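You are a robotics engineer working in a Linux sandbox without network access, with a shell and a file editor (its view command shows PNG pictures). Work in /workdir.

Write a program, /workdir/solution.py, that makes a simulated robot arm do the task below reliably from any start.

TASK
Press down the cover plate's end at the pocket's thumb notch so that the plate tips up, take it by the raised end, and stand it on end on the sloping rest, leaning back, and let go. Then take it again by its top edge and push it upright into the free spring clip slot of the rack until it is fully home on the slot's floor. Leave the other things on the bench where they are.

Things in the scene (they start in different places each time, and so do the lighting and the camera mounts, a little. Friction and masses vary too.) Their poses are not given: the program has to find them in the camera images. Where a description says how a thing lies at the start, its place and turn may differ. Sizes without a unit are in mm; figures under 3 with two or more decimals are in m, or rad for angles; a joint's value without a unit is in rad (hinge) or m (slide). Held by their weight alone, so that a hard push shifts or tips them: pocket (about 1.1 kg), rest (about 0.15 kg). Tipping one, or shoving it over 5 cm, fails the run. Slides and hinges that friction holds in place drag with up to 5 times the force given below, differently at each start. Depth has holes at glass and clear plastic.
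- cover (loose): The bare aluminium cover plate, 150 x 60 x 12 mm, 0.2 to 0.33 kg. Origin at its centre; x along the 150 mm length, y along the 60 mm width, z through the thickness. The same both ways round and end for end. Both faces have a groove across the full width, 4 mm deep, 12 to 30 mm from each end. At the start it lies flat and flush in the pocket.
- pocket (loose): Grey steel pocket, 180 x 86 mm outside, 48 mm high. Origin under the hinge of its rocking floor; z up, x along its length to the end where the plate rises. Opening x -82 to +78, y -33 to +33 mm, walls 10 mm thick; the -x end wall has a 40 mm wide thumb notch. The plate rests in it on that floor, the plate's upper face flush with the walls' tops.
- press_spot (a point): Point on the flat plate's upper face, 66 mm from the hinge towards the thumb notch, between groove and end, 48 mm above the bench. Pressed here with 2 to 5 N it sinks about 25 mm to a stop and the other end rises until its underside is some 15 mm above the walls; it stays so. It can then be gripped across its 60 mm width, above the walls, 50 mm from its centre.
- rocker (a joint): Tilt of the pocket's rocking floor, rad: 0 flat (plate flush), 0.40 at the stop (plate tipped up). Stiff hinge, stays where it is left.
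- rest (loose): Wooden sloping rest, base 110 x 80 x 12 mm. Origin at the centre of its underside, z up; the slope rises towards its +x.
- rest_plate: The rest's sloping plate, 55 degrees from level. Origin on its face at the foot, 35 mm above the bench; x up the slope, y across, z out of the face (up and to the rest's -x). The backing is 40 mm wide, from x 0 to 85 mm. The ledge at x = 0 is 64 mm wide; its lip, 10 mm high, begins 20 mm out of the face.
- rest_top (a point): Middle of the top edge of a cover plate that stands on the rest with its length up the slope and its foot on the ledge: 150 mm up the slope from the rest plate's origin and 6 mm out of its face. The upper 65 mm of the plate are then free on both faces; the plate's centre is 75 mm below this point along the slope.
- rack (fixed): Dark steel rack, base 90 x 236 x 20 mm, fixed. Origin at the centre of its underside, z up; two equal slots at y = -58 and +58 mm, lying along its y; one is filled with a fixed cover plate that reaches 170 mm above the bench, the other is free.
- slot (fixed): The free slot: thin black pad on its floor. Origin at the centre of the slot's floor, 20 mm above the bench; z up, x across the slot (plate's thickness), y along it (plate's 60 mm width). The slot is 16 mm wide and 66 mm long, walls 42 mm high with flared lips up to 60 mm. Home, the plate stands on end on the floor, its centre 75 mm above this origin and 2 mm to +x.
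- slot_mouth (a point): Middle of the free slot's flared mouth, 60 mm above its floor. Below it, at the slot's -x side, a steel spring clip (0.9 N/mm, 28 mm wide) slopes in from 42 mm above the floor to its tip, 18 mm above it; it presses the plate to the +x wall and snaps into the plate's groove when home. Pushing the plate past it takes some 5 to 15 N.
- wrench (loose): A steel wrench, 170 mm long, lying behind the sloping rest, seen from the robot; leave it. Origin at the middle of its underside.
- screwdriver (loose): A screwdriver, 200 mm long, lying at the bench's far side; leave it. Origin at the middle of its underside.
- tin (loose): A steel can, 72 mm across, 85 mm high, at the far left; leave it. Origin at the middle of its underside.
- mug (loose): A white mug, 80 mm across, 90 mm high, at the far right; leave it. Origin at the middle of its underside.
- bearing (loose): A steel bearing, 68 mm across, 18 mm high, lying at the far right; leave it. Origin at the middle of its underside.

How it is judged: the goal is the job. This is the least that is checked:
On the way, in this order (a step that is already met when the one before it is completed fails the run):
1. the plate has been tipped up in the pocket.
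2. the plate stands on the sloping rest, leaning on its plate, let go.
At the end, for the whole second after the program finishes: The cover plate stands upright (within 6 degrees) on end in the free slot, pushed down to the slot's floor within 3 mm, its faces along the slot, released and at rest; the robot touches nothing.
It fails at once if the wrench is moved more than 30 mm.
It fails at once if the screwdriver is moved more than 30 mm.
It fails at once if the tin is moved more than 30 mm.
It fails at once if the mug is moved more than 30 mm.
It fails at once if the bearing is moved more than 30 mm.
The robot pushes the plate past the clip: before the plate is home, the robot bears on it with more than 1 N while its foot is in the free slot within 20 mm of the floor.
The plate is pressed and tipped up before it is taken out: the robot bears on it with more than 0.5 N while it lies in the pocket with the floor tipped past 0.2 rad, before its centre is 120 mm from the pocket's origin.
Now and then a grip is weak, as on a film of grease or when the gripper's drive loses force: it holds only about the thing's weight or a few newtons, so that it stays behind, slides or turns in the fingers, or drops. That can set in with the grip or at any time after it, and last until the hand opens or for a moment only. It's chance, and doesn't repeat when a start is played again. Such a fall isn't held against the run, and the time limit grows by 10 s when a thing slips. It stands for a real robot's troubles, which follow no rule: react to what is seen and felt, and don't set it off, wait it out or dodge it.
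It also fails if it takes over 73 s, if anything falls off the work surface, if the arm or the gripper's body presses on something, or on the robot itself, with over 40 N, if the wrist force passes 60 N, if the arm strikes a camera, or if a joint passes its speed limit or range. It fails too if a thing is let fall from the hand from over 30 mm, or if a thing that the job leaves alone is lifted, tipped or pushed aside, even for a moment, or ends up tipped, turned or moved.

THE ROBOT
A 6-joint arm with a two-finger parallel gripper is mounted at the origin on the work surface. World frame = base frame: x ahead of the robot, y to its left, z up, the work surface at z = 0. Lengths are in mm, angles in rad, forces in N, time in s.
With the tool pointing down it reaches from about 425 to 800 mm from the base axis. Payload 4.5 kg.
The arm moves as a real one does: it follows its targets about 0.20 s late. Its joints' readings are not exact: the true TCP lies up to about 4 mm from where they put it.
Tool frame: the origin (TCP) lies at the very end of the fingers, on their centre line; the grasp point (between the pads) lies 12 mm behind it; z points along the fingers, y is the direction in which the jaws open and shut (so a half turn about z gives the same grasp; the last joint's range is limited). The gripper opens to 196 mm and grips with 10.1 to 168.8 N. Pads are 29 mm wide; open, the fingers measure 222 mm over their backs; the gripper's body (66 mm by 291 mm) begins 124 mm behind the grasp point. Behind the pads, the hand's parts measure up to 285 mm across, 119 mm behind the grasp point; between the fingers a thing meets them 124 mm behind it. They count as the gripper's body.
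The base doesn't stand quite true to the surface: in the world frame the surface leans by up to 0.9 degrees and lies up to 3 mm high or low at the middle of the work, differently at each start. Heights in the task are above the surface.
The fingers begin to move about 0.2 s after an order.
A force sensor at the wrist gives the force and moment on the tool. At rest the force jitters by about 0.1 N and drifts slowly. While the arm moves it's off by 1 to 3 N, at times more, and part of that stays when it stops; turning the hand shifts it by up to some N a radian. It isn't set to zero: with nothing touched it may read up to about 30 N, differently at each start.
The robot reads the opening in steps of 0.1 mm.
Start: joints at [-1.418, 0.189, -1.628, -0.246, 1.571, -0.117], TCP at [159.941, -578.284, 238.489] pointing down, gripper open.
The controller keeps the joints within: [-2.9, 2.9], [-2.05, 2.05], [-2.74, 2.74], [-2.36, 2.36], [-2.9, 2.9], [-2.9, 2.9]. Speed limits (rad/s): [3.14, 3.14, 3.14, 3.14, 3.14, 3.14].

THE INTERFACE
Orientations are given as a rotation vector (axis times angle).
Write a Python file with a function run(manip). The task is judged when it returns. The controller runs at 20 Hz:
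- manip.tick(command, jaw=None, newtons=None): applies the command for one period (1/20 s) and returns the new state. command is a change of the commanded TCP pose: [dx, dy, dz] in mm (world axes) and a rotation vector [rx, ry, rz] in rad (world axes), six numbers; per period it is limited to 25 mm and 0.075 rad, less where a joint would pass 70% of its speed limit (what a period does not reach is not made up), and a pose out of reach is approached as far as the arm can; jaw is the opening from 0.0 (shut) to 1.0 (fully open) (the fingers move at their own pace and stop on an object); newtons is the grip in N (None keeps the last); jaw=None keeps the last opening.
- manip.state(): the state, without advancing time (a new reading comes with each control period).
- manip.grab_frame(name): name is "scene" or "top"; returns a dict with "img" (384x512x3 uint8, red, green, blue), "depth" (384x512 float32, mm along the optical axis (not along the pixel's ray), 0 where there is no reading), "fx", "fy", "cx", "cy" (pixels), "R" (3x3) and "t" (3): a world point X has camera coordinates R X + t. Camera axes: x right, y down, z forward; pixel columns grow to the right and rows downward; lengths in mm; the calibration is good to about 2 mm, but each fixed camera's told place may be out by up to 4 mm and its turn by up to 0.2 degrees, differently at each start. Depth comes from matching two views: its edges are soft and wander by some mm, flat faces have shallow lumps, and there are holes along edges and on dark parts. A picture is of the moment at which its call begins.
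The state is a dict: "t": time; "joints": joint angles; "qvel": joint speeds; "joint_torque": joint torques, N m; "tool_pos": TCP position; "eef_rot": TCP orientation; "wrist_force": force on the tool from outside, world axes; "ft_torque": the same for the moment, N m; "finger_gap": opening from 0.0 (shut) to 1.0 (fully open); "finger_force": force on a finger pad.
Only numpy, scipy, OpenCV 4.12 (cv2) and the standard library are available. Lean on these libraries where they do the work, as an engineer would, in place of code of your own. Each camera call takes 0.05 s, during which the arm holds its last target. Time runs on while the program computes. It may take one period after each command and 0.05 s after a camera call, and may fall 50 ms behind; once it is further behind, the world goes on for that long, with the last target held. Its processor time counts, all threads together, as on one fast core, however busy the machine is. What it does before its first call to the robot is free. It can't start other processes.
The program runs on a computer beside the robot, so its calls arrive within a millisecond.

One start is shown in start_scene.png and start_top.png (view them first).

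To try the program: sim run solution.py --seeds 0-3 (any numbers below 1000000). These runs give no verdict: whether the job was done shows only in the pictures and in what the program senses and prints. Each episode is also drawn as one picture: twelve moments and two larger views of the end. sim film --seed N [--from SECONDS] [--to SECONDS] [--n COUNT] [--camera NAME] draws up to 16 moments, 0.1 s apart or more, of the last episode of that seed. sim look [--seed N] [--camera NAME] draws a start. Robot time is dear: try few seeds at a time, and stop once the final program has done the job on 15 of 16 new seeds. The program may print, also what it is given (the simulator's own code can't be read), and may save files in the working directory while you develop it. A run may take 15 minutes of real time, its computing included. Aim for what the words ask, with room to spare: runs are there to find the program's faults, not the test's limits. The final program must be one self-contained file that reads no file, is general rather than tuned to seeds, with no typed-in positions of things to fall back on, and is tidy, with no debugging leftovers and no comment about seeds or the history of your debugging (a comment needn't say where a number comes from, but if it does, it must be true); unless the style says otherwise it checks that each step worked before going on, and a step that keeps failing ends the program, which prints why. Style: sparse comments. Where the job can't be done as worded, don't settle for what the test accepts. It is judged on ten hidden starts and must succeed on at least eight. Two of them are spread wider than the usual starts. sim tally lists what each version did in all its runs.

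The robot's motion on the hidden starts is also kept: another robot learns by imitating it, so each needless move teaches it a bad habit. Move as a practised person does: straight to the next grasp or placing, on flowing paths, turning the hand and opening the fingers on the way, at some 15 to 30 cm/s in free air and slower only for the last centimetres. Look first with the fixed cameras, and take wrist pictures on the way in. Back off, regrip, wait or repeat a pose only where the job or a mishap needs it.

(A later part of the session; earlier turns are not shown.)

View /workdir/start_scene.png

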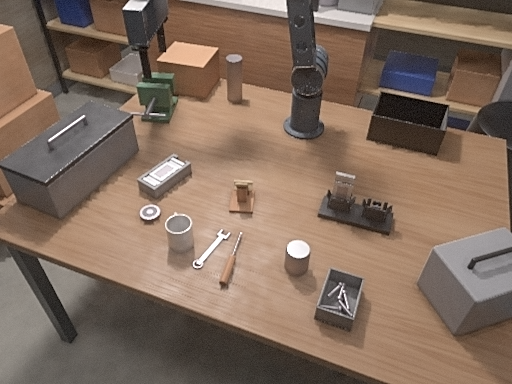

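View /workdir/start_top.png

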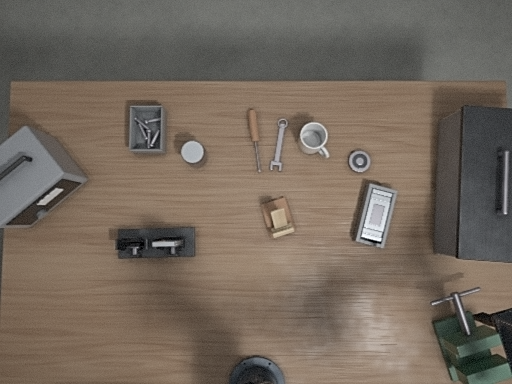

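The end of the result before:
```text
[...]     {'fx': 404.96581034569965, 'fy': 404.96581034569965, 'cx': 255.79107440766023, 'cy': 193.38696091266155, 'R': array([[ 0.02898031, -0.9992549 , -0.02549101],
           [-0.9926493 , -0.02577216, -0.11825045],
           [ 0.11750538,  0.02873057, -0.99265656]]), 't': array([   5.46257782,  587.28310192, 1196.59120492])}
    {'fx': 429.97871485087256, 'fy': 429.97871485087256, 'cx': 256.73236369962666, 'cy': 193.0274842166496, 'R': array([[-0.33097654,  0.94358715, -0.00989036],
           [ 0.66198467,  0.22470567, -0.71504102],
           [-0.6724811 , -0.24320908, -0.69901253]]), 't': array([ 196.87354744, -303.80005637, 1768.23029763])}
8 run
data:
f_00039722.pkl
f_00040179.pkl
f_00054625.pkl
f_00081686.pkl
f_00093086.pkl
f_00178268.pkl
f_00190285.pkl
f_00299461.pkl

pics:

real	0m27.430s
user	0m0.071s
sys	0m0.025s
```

```bash
cd /workdir; cd data; i=0; for k in 00040179 00190285 00299461 00093086 00081686 00039722 00178268 00054625; do mv f_$k.pkl s$i.pkl; i=$((i+1)); done; cd ..
cat > viz.py <<'E'
import pickle, numpy as np, cv2
def cloud(f):
    v,u=np.mgrid[:384,:512]; d=f['depth']
    P=np.stack([(u-f['cx'])/f['fx']*d,(v-f['cy'])/f['fy']*d,d],-1)
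    return (P-f['t'])@f['R']
if __name__=="__main__":
  rows=[]
  for i in range(8):
    s,fr=pickle.load(open(f'data/s{i}.pkl','rb'))
    rows.append(fr['top'][0]['img'][70:330,60:460,::-1])
  cv2.imwrite('pics/a.png',np.vstack([np.hstack(rows[j:j+4]) for j in (0,4)]))
  for n,sl in (('top',np.s_[150:290,90:430]),('scene',np.s_[130:270,100:440])):
    s,fr=pickle.load(open(f'data/s0.pkl','rb'))
    f=fr[n][0]; z=cloud(f)[...,2]
    c=cv2.applyColorMap(np.clip((z+10)*2,0,255).astype(np.uint8),cv2.COLORMAP_TURBO); c[f['depth']==0]=0
    cv2.imwrite(f'pics/{n}.png',cv2.resize(np.vstack([f['img'][...,::-1][sl],c[sl]]),None,fx=4.5,fy=4.5,interpolation=cv2.INTER_NEAREST))
E
python3 viz.py
```

View /workdir/pics/a.png

View /workdir/pics/top.png

View /workdir/pics/scene.png

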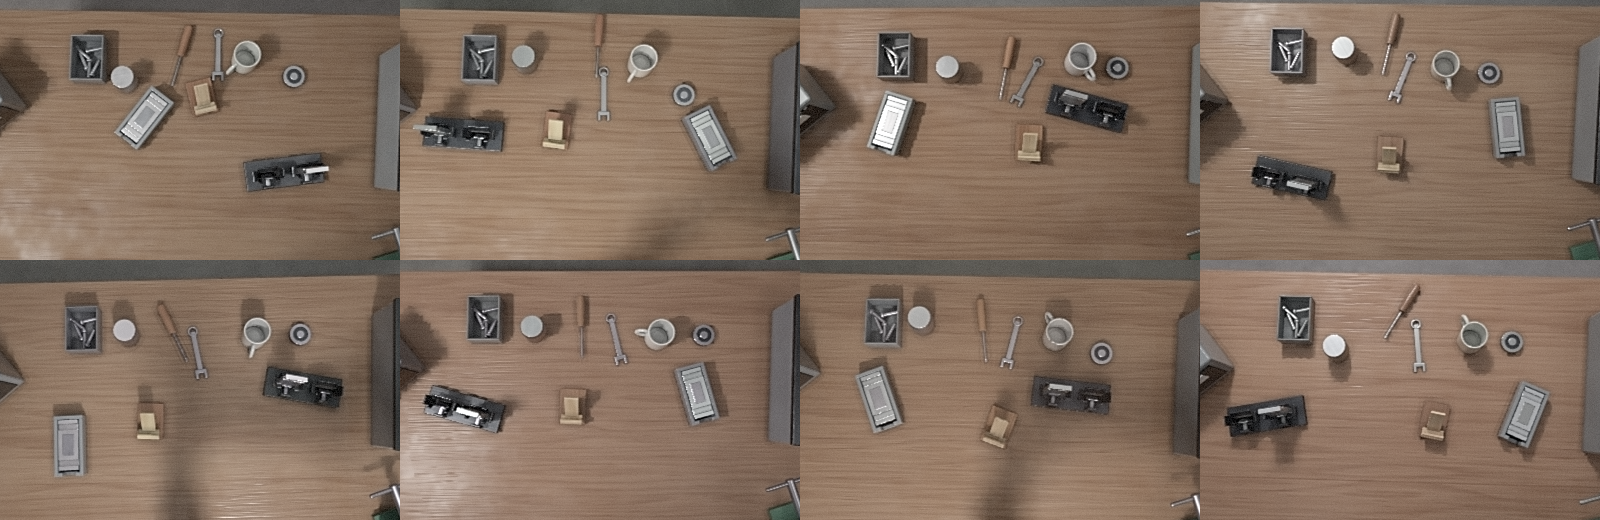

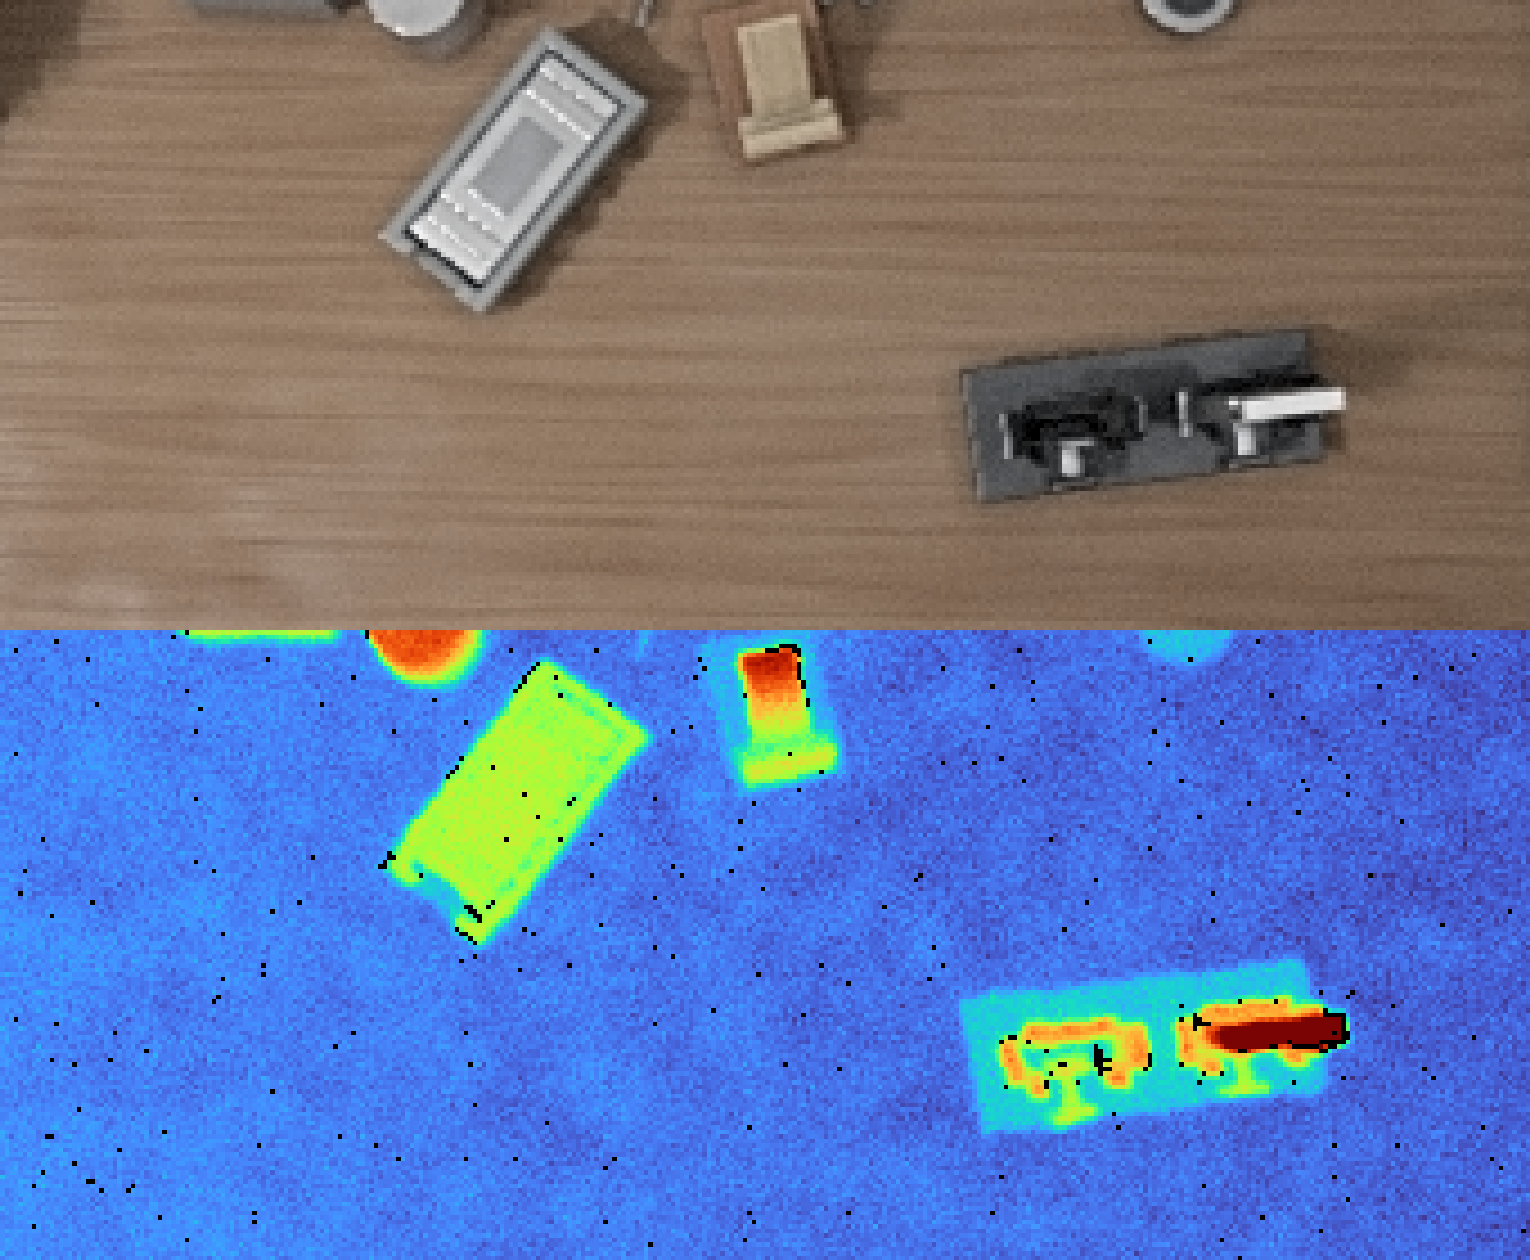

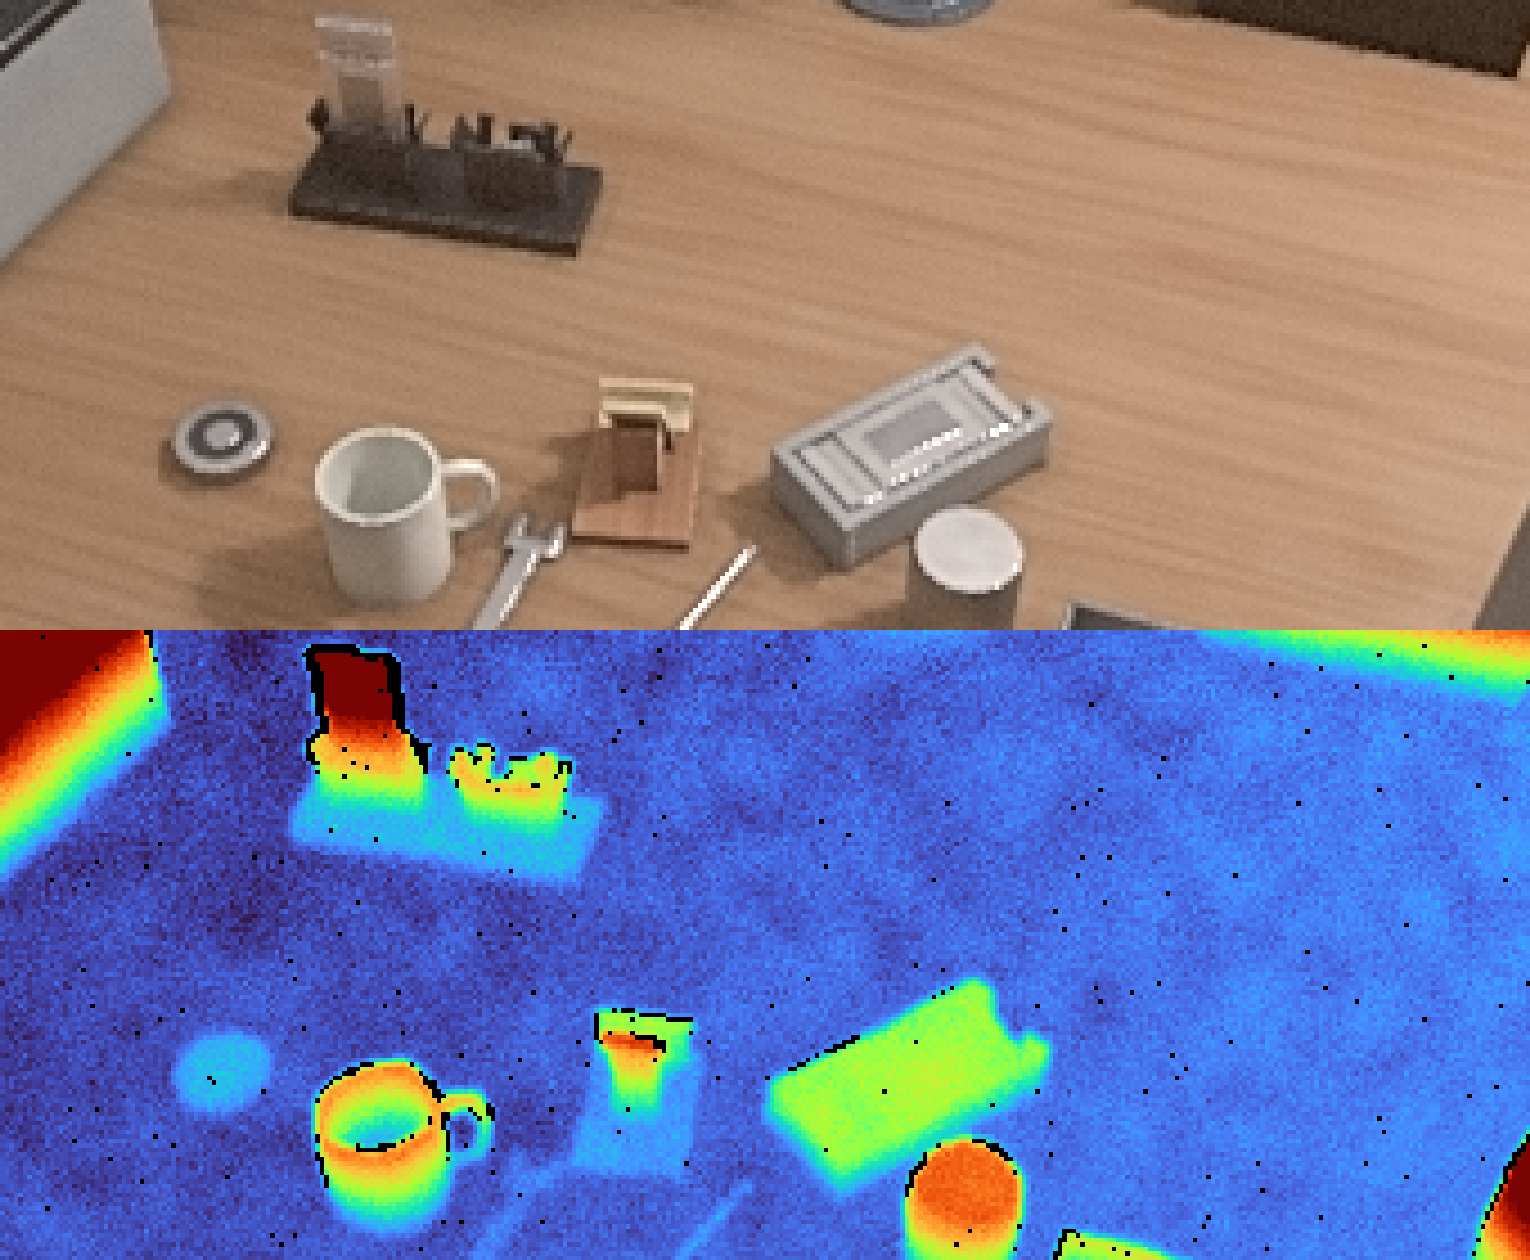

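```bash
cd /workdir; sim look --seed 1; sim look --seed 1 --camera foo; sim film --seed 1 --n 2; ls -la pics
```

```text
picture: /workdir/pics/look_1.png
picture: /workdir/pics/part_0_1.png
total 4652
drwxr-xr-x 2 agent agent    4096 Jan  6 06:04 .
drwxr-xr-x 4 agent agent    4096 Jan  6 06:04 ..
-rw-r--r-- 1 agent agent 1445804 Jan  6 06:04 a.png
-rw-r--r-- 1 agent agent  310056 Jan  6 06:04 look_1.png
-rw-r--r-- 1 agent agent  474276 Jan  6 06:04 part_0_1.png
-rw-r--r-- 1 agent agent 1251119 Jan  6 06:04 scene.png
-rw-r--r-- 1 agent agent 1267707 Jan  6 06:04 top.png
refused: cameras: scene, top
```

View /workdir/pics/part_0_1.png

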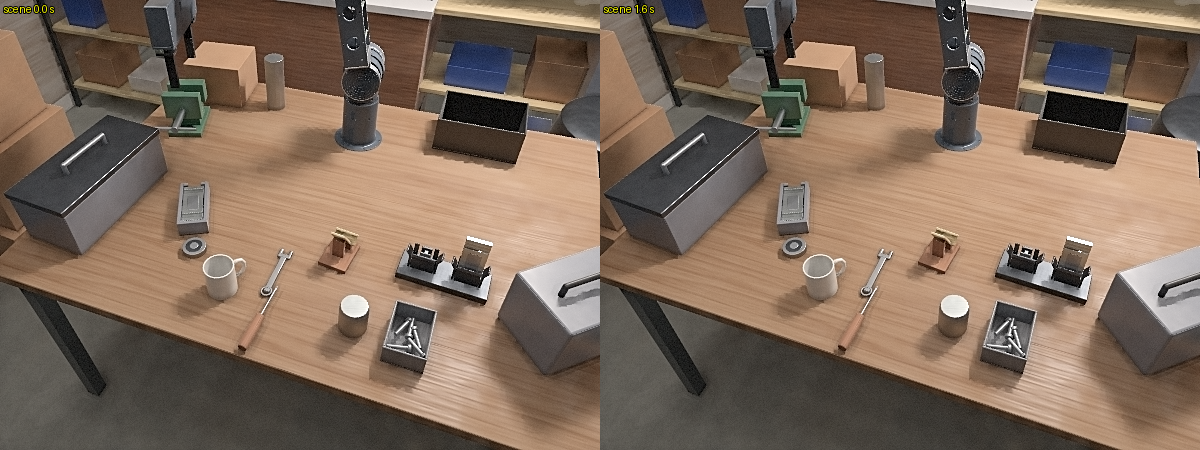

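```bash
cd /workdir; cat > p1.py <<'E'
import pickle, numpy as np, cv2
from viz import cloud
from scipy import ndimage as ni
def plane(P):
    m=(P[:,0]>250)&(P[:,0]<900)&(abs(P[:,1])<520)&(abs(P[:,2])<20)
    Q=P[m]; A=np.c_[Q[:,0]-600,Q[:,1],np.ones(len(Q))]; k=np.ones(len(Q),bool)
    for th in (8,5,4,4):
        c=np.linalg.lstsq(A[k],Q[k,2],rcond=None)[0]; r=Q[:,2]-A@c; k=abs(r)<th
    return c,r[k].std()
ims=[]
for i in range(8):
    s,fr=pickle.load(open(f'data/s{i}.pkl','rb'))
    for n in fr:
        f=fr[n][0]; P=cloud(f)[f['depth']>0]; c,sd=plane(P)
        d=fr[n][0]['depth']-fr[n][1]['depth']; d=d[(abs(d)<15)][20000:60000]
        print(i,n,np.round(np.degrees(c[:2]),2),c[2].round(1),sd.round(2),'frame diff',d.std().round(2))
        if n=='top':
            z=cloud(f); h=z[...,2]-((z[...,0]-600)*c[0]+z[...,1]*c[1]+c[2])
            col=cv2.applyColorMap(np.clip((h+10)*2,0,255).astype(np.uint8),cv2.COLORMAP_TURBO); col[f['depth']==0]=0
            ims.append(col[70:330,60:460])
cv2.imwrite('pics/a.png',np.vstack([np.hstack(ims[j:j+4]) for j in (0,4)]))
E
python3 p1.py
```

View /workdir/pics/a.png

```text
0 top [-0.1   0.43] 7.9 2.0 frame diff 5.52
0 scene [-0.06  0.64] 4.1 1.99 frame diff 6.55
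1 top [-0.69  0.14] -3.9 2.01 frame diff 5.53
1 scene [-0.58 -0.01] -7.5 1.98 frame diff 6.51
2 top [0.15 0.64] 1.4 2.0 frame diff 5.35
2 scene [0.05 0.71] -1.0 2.0 frame diff 6.55
3 top [0.79 0.08] -2.2 2.02 frame diff 5.26
3 scene [0.86 0.21] -3.5 1.96 frame diff 6.6
4 top [-0.52 -0.09] 0.4 2.02 frame diff 5.78
4 scene [-0.61 -0.18] 4.8 1.96 frame diff 6.78
5 top [-0.03  0.71] -1.2 2.02 frame diff 5.51
5 scene [-0.06  0.63] -1.1 1.99 frame diff 6.63
6 top [-0.51  0.06] 5.0 2.0 frame diff 5.56
6 scene [-0.57  0.19] 2.9 1.98 frame diff 6.65
7 top [0.56 0.67] -1.7 2.01 frame diff 5.63
7 scene [0.25 0.72] 3.8 1.94 frame diff 6.46
```

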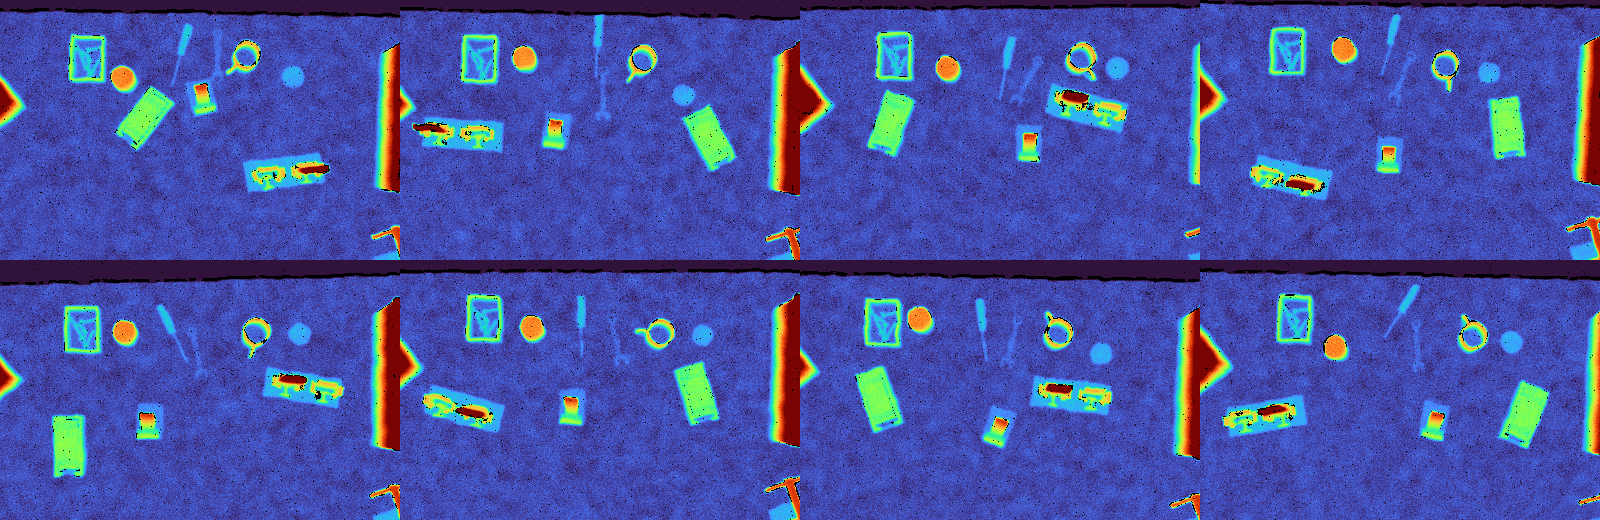

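```bash
cd /workdir; cat > p2.py <<'E'
import pickle, numpy as np, cv2, time
from viz import cloud
from scipy import ndimage as ni
def plane(P):
    m=(P[:,0]>250)&(P[:,0]<900)&(abs(P[:,1])<520)&(abs(P[:,2])<20)
    Q=P[m]; A=np.c_[Q[:,0]-600,Q[:,1],np.ones(len(Q))]; k=np.ones(len(Q),bool)
    for th in (8,5,4,4):
        c=np.linalg.lstsq(A[k],Q[k,2],rcond=None)[0]; r=Q[:,2]-A@c; k=abs(r)<th
    return c
def load(i,n):
    s,fr=pickle.load(open(f'data/s{i}.pkl','rb'))
    f=dict(fr[n][0]); D=np.array([g['depth'] for g in fr[n]]); k=(D>0).sum(0)
    f['depth']=D.sum(0)/np.maximum(k,1); f['img']=np.mean([g['img'] for g in fr[n]],0)
    c=plane(cloud(f)[k>0]); C=-f['R'].T@f['t']
    f['depth']=f['depth']*C[2]/(C[2]-c[2])
    P=cloud(f); c=plane(P[k>0])
    from scipy.spatial.transform import Rotation as Ro
    nrm=np.array([-c[0],-c[1],1]); Rr=Ro.align_vectors([[0,0,1]],[nrm])[0].as_matrix()
    o=np.array([600,0,0])
    P=(P-o-[0,0,c[2]])@Rr.T+o
    return P[k>0],f['img'][k>0]
def hmap(P,res=3):
    H=np.full((int(800/res),int(1200/res)),-1,np.float32)
    i=((P[:,0]-200)/res).round().astype(int); j=((P[:,1]+600)/res).round().astype(int)
    m=(i>=0)&(j>=0)&(i<H.shape[0])&(j<H.shape[1]); np.maximum.at(H,(i[m],j[m]),np.maximum(P[m,2],0))
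    return H
def tmpl(kind,x,y):
    h=np.zeros_like(x)
    B=lambda x0,x1,y0,y1:(x>x0)&(x<x1)&(y>y0)&(y<y1)
    if kind=='pocket':
        h[B(-92,88,-43,43)]=48; h[B(-92,-78,-20,20)]=20
    if kind=='rest':
        h[B(-55,55,-40,40)]=12; h[B(-45,-20,-32,32)]=50; m=B(-20,29,-20,20); h[m]=35+(x[m]+20)*1.43
    if kind[:4]=='rack':
        h[B(-45,45,-118,118)]=20
        for s in(-58,58): h[B(-18,18,s-42,s+42)]=60; h[B(-42,0,s-10,s+10)]=50
        s=58 if kind[4]=='+' else -58
        h[B(-5,9,s-30,s+30)]=170
    return h
def match(H,kind,res=3):
    H=np.where(H<0,cv2.dilate(H,np.ones((3,3))),H); H=np.sqrt(np.maximum(H,0)+4)
    r=int({'pocket':105,'rest':66,'rack':130}[kind.rstrip('+-')]/res); gx,gy=np.mgrid[-r:r+1,-r:r+1]*float(res); best=(1e18,)
    for a in np.radians(np.arange(-60,60,1.5)):
        x=gx*np.cos(a)+gy*np.sin(a); y=-gx*np.sin(a)+gy*np.cos(a)
        T=np.sqrt(tmpl(kind,x,y)+4).astype(np.float32)
        e=cv2.matchTemplate(H,T,cv2.TM_SQDIFF)/T.size; v,_,l,_=cv2.minMaxLoc(e)
        if v<best[0]: best=(v,200+(l[1]+r)*res,-600+(l[0]+r)*res,a)
    return best
if __name__=="__main__":
  out={}
  for i in range(8):
    P,c=load(i,'top'); H=hmap(P)
    for k in('pocket','rest','rack+','rack-'):
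        out[i,k]=match(H,k); print(i,k,np.round(out[i,k],2))
  pickle.dump(out,open('data/coarse.pk','wb'))
E
python3 p2.py
```

```text
0 pocket [  2.85 593.   165.    -0.65]
0 rest [ 1.38e+00  6.68e+02 -1.50e+01  2.10e-01]
0 rack+ [ 1.78e+00  4.40e+02 -2.67e+02  1.30e-01]
0 rack- [ 1.01e+00  4.40e+02 -2.70e+02  1.30e-01]
1 pocket [ 1.35e+00  5.51e+02 -3.54e+02  4.70e-01]
1 rest [ 1.00e+00  5.66e+02  1.14e+02 -1.00e-01]
1 rack+ [ 1.21e+00  5.54e+02  3.96e+02 -3.00e-02]
1 rack- [ 1.93e+00  5.54e+02  3.99e+02 -5.00e-02]
2 pocket [ 1.46e+00  5.81e+02  3.51e+02 -2.90e-01]
2 rest [ 8.80e-01  5.12e+02 -6.90e+01 -8.00e-02]
2 rack+ [  2.8  578.   357.     1.02]
2 rack- [  2.79 578.   357.     1.02]
3 pocket [ 1.38e+00  5.57e+02 -3.42e+02  8.00e-02]
3 rest [ 6.50e-01  4.61e+02  2.10e+01 -5.00e-02]
3 rack+ [ 2.00e+00  3.89e+02  3.24e+02 -2.10e-01]
3 rack- [ 1.21e+00  3.89e+02  3.24e+02 -2.10e-01]
4 pocket [  1.3 425.  384.    0. ]
4 rest [ 1.12e+00  4.85e+02  1.41e+02 -1.00e-01]
4 rack+ [ 1.15e+00  5.84e+02 -3.42e+02 -1.80e-01]
4 rack- [ 1.90e+00  5.84e+02 -3.42e+02 -1.80e-01]
5 pocket [ 1.32e+00  5.48e+02 -3.15e+02  2.60e-01]
5 rest [ 9.20e-01  5.03e+02  6.90e+01 -8.00e-02]
5 rack+ [ 1.91e+00  5.00e+02  4.02e+02 -2.90e-01]
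5 rack- [ 1.15e+00  5.00e+02  4.02e+02 -2.90e-01]
6 pocket [1.46e+00 5.54e+02 3.48e+02 3.70e-01]
6 rest [ 8.20e-01  4.67e+02 -1.50e+01 -3.10e-01]
6 rack+ [ 1.26e+00  5.72e+02 -2.40e+02 -1.00e-01]
6 rack- [ 2.04e+00  5.72e+02 -2.43e+02 -8.00e-02]
7 pocket [ 1.32e+00  5.12e+02 -3.69e+02 -3.70e-01]
7 rest [ 9.40e-01  4.76e+02 -9.90e+01 -1.80e-01]
7 rack+ [2.07e+00 4.82e+02 4.17e+02 1.80e-01]
7 rack- [1.33e+00 4.79e+02 4.17e+02 2.10e-01]
```

```bash
cd /workdir; sed -i 's/e=cv2.matchTemplate(H,T,cv2.TM_SQDIFF)\/T.size/M=cv2.dilate((T>2.1).astype(np.float32),np.ones((7,7))); e=cv2.matchTemplate(H,T,cv2.TM_SQDIFF,mask=M)\/M.sum()/' p2.py; python3 p2.py | grep -v pock | head -12
cat > p3.py <<'E'
from p2 import *
out=pickle.load(open('data/coarse.pk','rb'))
def plot(Q,C,a,b,la,lb,s=5):
    im=np.full((int((lb[1]-lb[0])*s),int((la[1]-la[0])*s),3),255,np.uint8)
    for g in range(-200,200,10):
        col=(200,200,255) if g%50==0 else (235,235,235)
        cv2.line(im,(int((g-la[0])*s),0),(int((g-la[0])*s),9999),col); cv2.line(im,(0,int((lb[1]-g)*s)),(9999,int((lb[1]-g)*s)),col)
        if g%20==0:
            cv2.putText(im,str(g),(int((g-la[0])*s),12),0,.4,(0,0,0)); cv2.putText(im,str(g),(0,int((lb[1]-g)*s)),0,.4,(0,0,0))
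    for q,c in zip(Q,C): cv2.circle(im,(int((q[a]-la[0])*s),int((lb[1]-q[b])*s)),1,tuple(int(x) for x in c),-1)
    return im
def local(P,p):
    c,s=np.cos(p[2]),np.sin(p[2]); return (P-[p[0],p[1],0])@np.array([[c,-s,0],[s,c,0],[0,0,1]])
if __name__=="__main__":
  pool={k:[] for k in('rest','rack','pocket')}
  for i in range(8):
    for n in('top','scene'):
        P,c=load(i,n)
        for k in pool:
            kk=k if k!='rack' else min(('rack+','rack-'),key=lambda k:out[i,k][0])
            Q=local(P,out[i,kk][1:])
            if kk=='rack+': Q[:,1]*=-1
            Q=Q[(abs(Q[:,:2])<130).all(1)]
            pool[k].append(np.c_[Q,np.tile([255,0,0] if n=='top' else [0,0,255],(len(Q),1))])
  pool={k:np.vstack(v) for k,v in pool.items()}
  Q=pool['rest']; a=Q[abs(Q[:,1])<13]; b=Q[(Q[:,2]>6)]
  r1=np.hstack([plot(a,a[:,3:],0,2,(-75,75),(-10,120)),plot(b,b[:,3:],1,2,(-75,75),(-10,120))])
  Q=pool['rack']; a=Q[(abs(Q[:,1]-58)<28)]; b=Q[abs(Q[:,0])<10]
  r2=np.hstack([plot(a,a[:,3:],0,2,(-75,75),(-10,100)),plot(b,b[:,3:],1,2,(-20,130),(-10,100))])
  cv2.imwrite('pics/a.png',np.vstack([r1,r2]))
E
python3 p3.py
```

View /workdir/pics/a.png

```text
0 rest [ 1.86e+00  6.68e+02 -1.50e+01  2.10e-01]
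0 rack+ [ 4.10e+00  4.40e+02 -2.67e+02  1.30e-01]
0 rack- [ 2.23e+00  4.40e+02 -2.70e+02  1.30e-01]
1 rest [ 1.39e+00  5.66e+02  1.14e+02 -1.00e-01]
1 rack+ [ 2.81e+00  5.54e+02  3.96e+02 -3.00e-02]
1 rack- [ 4.58e+00  5.54e+02  3.96e+02 -5.00e-02]
2 rest [ 1.23e+00  5.12e+02 -6.90e+01 -8.00e-02]
2 rack+ [ 2.98e+00  6.26e+02 -2.43e+02 -2.60e-01]
2 rack- [ 4.73e+00  6.26e+02 -2.46e+02 -2.40e-01]
3 rest [ 9.10e-01  4.61e+02  2.10e+01 -5.00e-02]
3 rack+ [ 4.59e+00  3.89e+02  3.24e+02 -2.40e-01]
3 rack- [ 2.70e+00  3.89e+02  3.24e+02 -2.10e-01]
```

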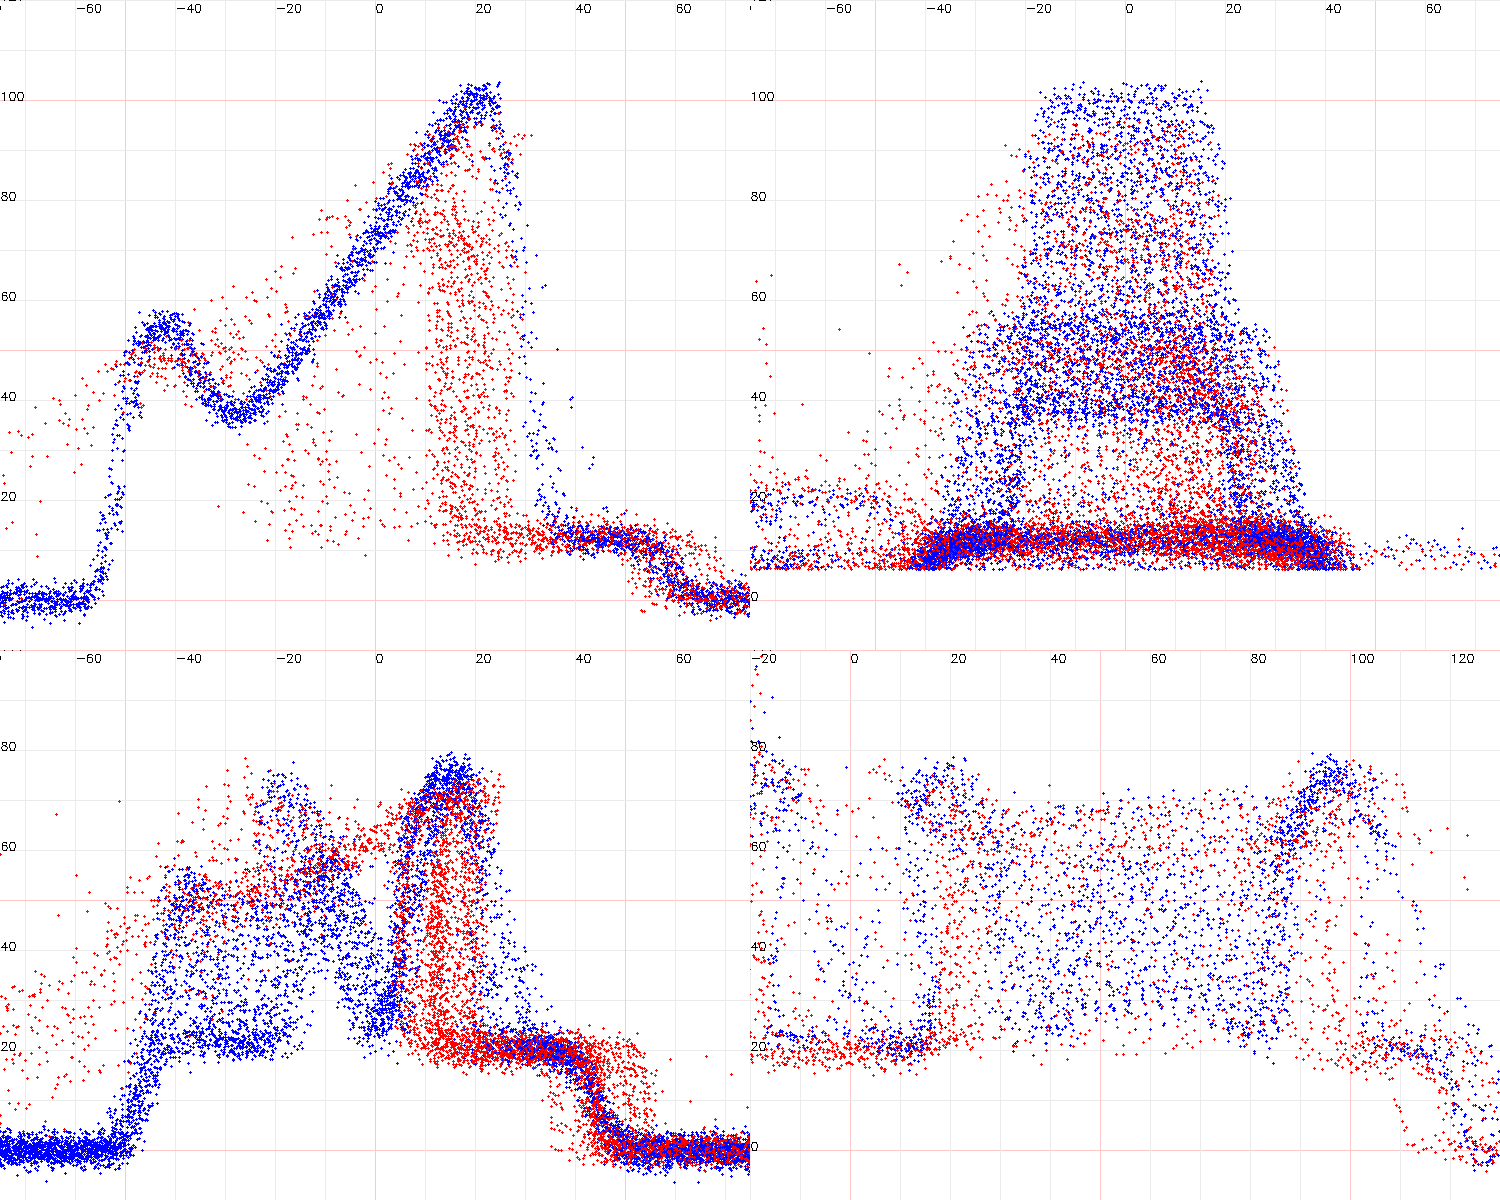

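```bash
cd /workdir; cat > ex1.py <<'E'
import pickle, numpy as np
from scipy.spatial.transform import Rotation as Ro
def ori(yaw,tilt,spin=0):
    return Ro.from_euler('z',yaw)*Ro.from_euler('y',-tilt)*Ro.from_matrix([[1,0,0],[0,-1,0],[0,0,-1]])*Ro.from_euler('z',spin)
def run(m):
    s=m.state(); p=s['tool_pos'].copy(); R=Ro.from_rotvec(s['eef_rot']); log=[]; shots=[]
    def go(p1,R1,T,jaw=None,shot=True):
        nonlocal p,R
        p0,R0=p.copy(),R; w=(R1*R0.inv()).as_rotvec(); n=int(T*20)
        for i in range(1,n+11):
            u=min(i/n,1); u=u*u*(3-2*u); q=p0+(np.array(p1)-p0)*u; Q=Ro.from_rotvec(w*u)*R0
            s=m.tick(np.r_[q-p,(Q*R.inv()).as_rotvec()],jaw=jaw); p,R=q,Q; log.append((s,p.copy(),R.as_rotvec()))
        print(np.round(p1),(s['tool_pos']-p).round(1),s['joints'].round(2),s['wrist_force'].round(1),s['finger_gap'])
        if shot: shots.append((s,{n:[m.grab_frame(n) for _ in range(3)] for n in('top','scene')}))
    go([480,-330,200],ori(0,0),2.2,0.0)
    go([520,-100,220],ori(0,0.3),1.5,0.45)
    go([560,100,220],ori(0,-0.61,np.pi/2),2.5,0.2)
    go([560,300,220],ori(0,0,np.pi/2),1.5,0.06)
    go([400,300,220],ori(0,0,np.pi/2),1.2,0.06,False)
    go([600,0,200],ori(0,-0.61,np.pi/2),2,0.2,False)
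    go([800,0,200],ori(0,-0.61,np.pi/2),3,0.2,False)
    pickle.dump((log,shots),open('data/ex1.pk','wb'))
E
sim run ex1.py --seeds 3
```

```text
seed 3: ran (19.9 s)
  peaks (forces smoothed over 0.04 s; joint_speed as a share of its limit): {'wrist_N': 1.36, 'joint_speed': 0.45}
  printed:
    [ 480 -330  200] [-0.1 -0.6  0.8] [-0.72  0.17 -1.77 -0.38  1.57 -0.72] [ 5.1  0.  -0.1] 0.0022442748091603053
    [ 520 -100  220] [ 0.1 -0.6  0.8] [-0.39 -0.11 -2.28 -0.87  1.68 -0.38] [ 5.  -0.  -0.2] 0.4503511450381679
    [560 100 220] [ 0.1 -0.4  0.9] [ 0.04  0.77 -0.55  0.86  1.59  1.6 ] [ 6.1 -0.4  0. ] 0.19974045801526716
    [560 300 220] [ 0.1 -0.7  0.7] [ 0.38  0.29 -1.55 -0.27  1.57  1.95] [ 6.2 -0.3  0.2] 0.05984732824427481
    [400 300 220] [ 0.4 -0.5  0.8] [ 0.5  -0.06 -1.96 -0.32  1.57  2.07] [ 6.3 -0.3  0.4] 0.05984732824427481
    [600   0 200] [ 0.  -0.3  0.9] [-0.09  0.94 -0.29  0.95  1.52  1.5 ] [ 6.  -0.5  0. ] 0.19974045801526716
    [800   0 200] [-115.    -1.7  -55.1] [-0.08  1.17  0.    0.88  1.53  1.5 ] [ 6.4 -0.4  0. ] 0.19974045801526716
seed 3 drawn, picture: /workdir/pics/film_9_3.png
1 run
```

View /workdir/pics/film_9_3.png

```bash
cd /workdir; cat > v2.py <<'E'
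import pickle, numpy as np, cv2
log,shots=pickle.load(open('data/ex1.pk','rb'))
cv2.imwrite('pics/a.png',np.vstack([np.hstack([s[1][n][0]['img'][...,::-1] for s in shots]) for n in('top','scene')]))
from scipy.spatial.transform import Rotation as Ro
from scipy.optimize import least_squares
Q=np.array([l[0]['joints'] for l in log]); P=np.array([l[0]['tool_pos'] for l in log]); RR=Ro.from_rotvec([l[0]['eef_rot'] for l in log])
R0=np.array([[0,0,1],[0,1,0],[-1,0,0]])
import itertools
for sg in itertools.product((1,-1),repeat=5):
  for ax5 in 'xz':
   for ax6 in 'xyz':
    R=Ro.from_euler('z',Q[:,0])*Ro.from_euler('y',sg[0]*Q[:,1]+sg[1]*Q[:,2]+sg[2]*Q[:,3])*Ro.from_euler(ax5,sg[3]*Q[:,4])*Ro.from_euler(ax6,sg[4]*Q[:,5])
    D=R.inv()*RR; e=(D*D[0].inv()).magnitude().max()
    if e<.02: print(sg,ax5,ax6,e,D[0].as_matrix().round(2))
E
python3 v2.py
```

View /workdir/pics/a.png

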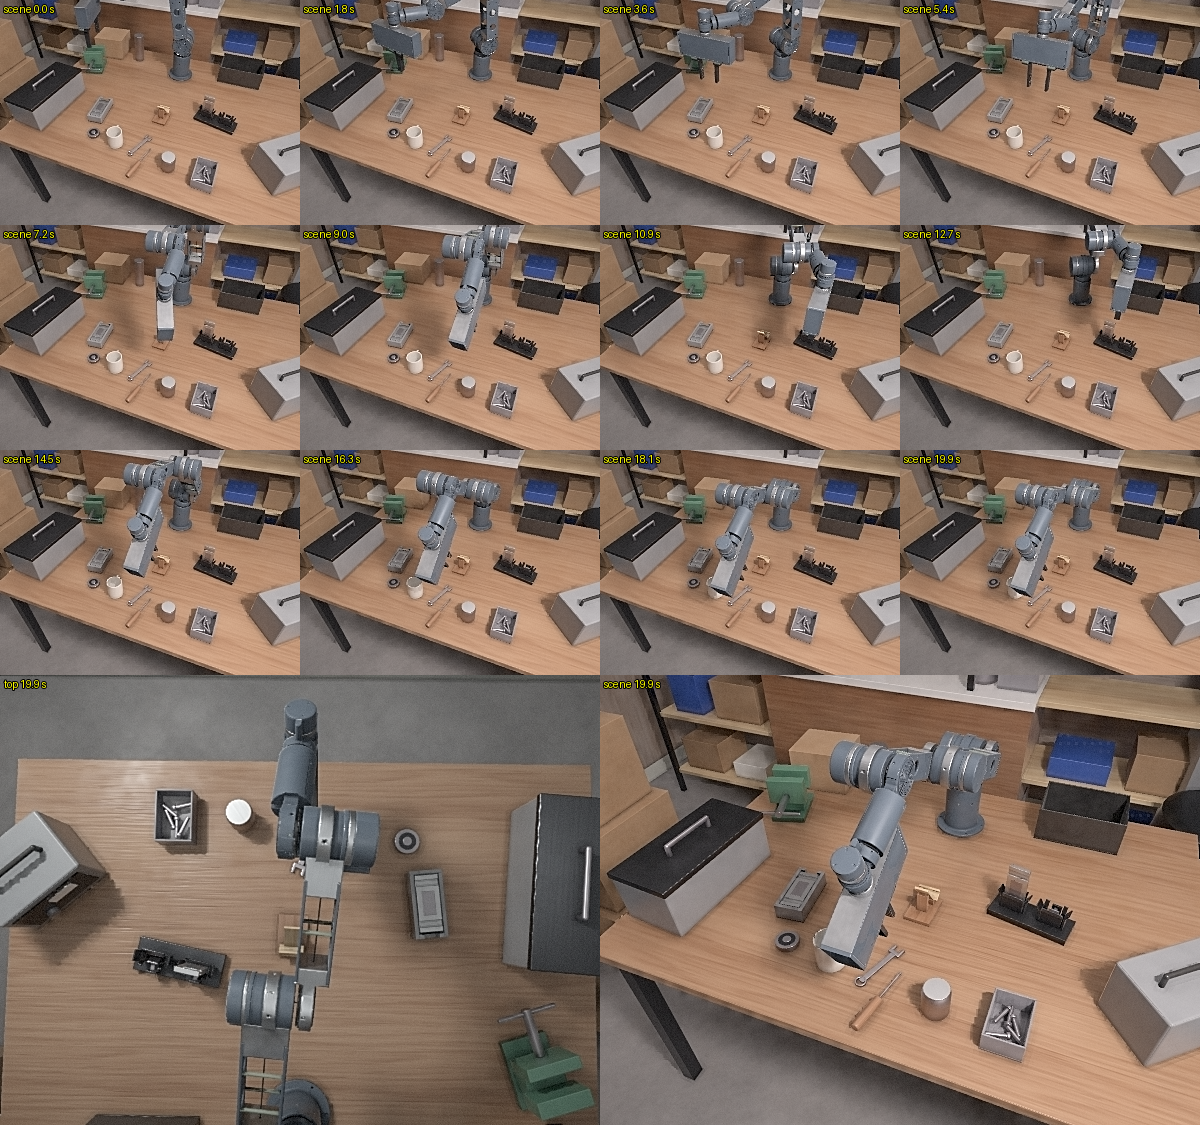

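```text
(1, -1, 1, 1, -1) z y 1.7798229048217483e-15 [[-0. -1. -0.]
 [ 0.  0. -1.]
 [ 1. -0. -0.]]
```

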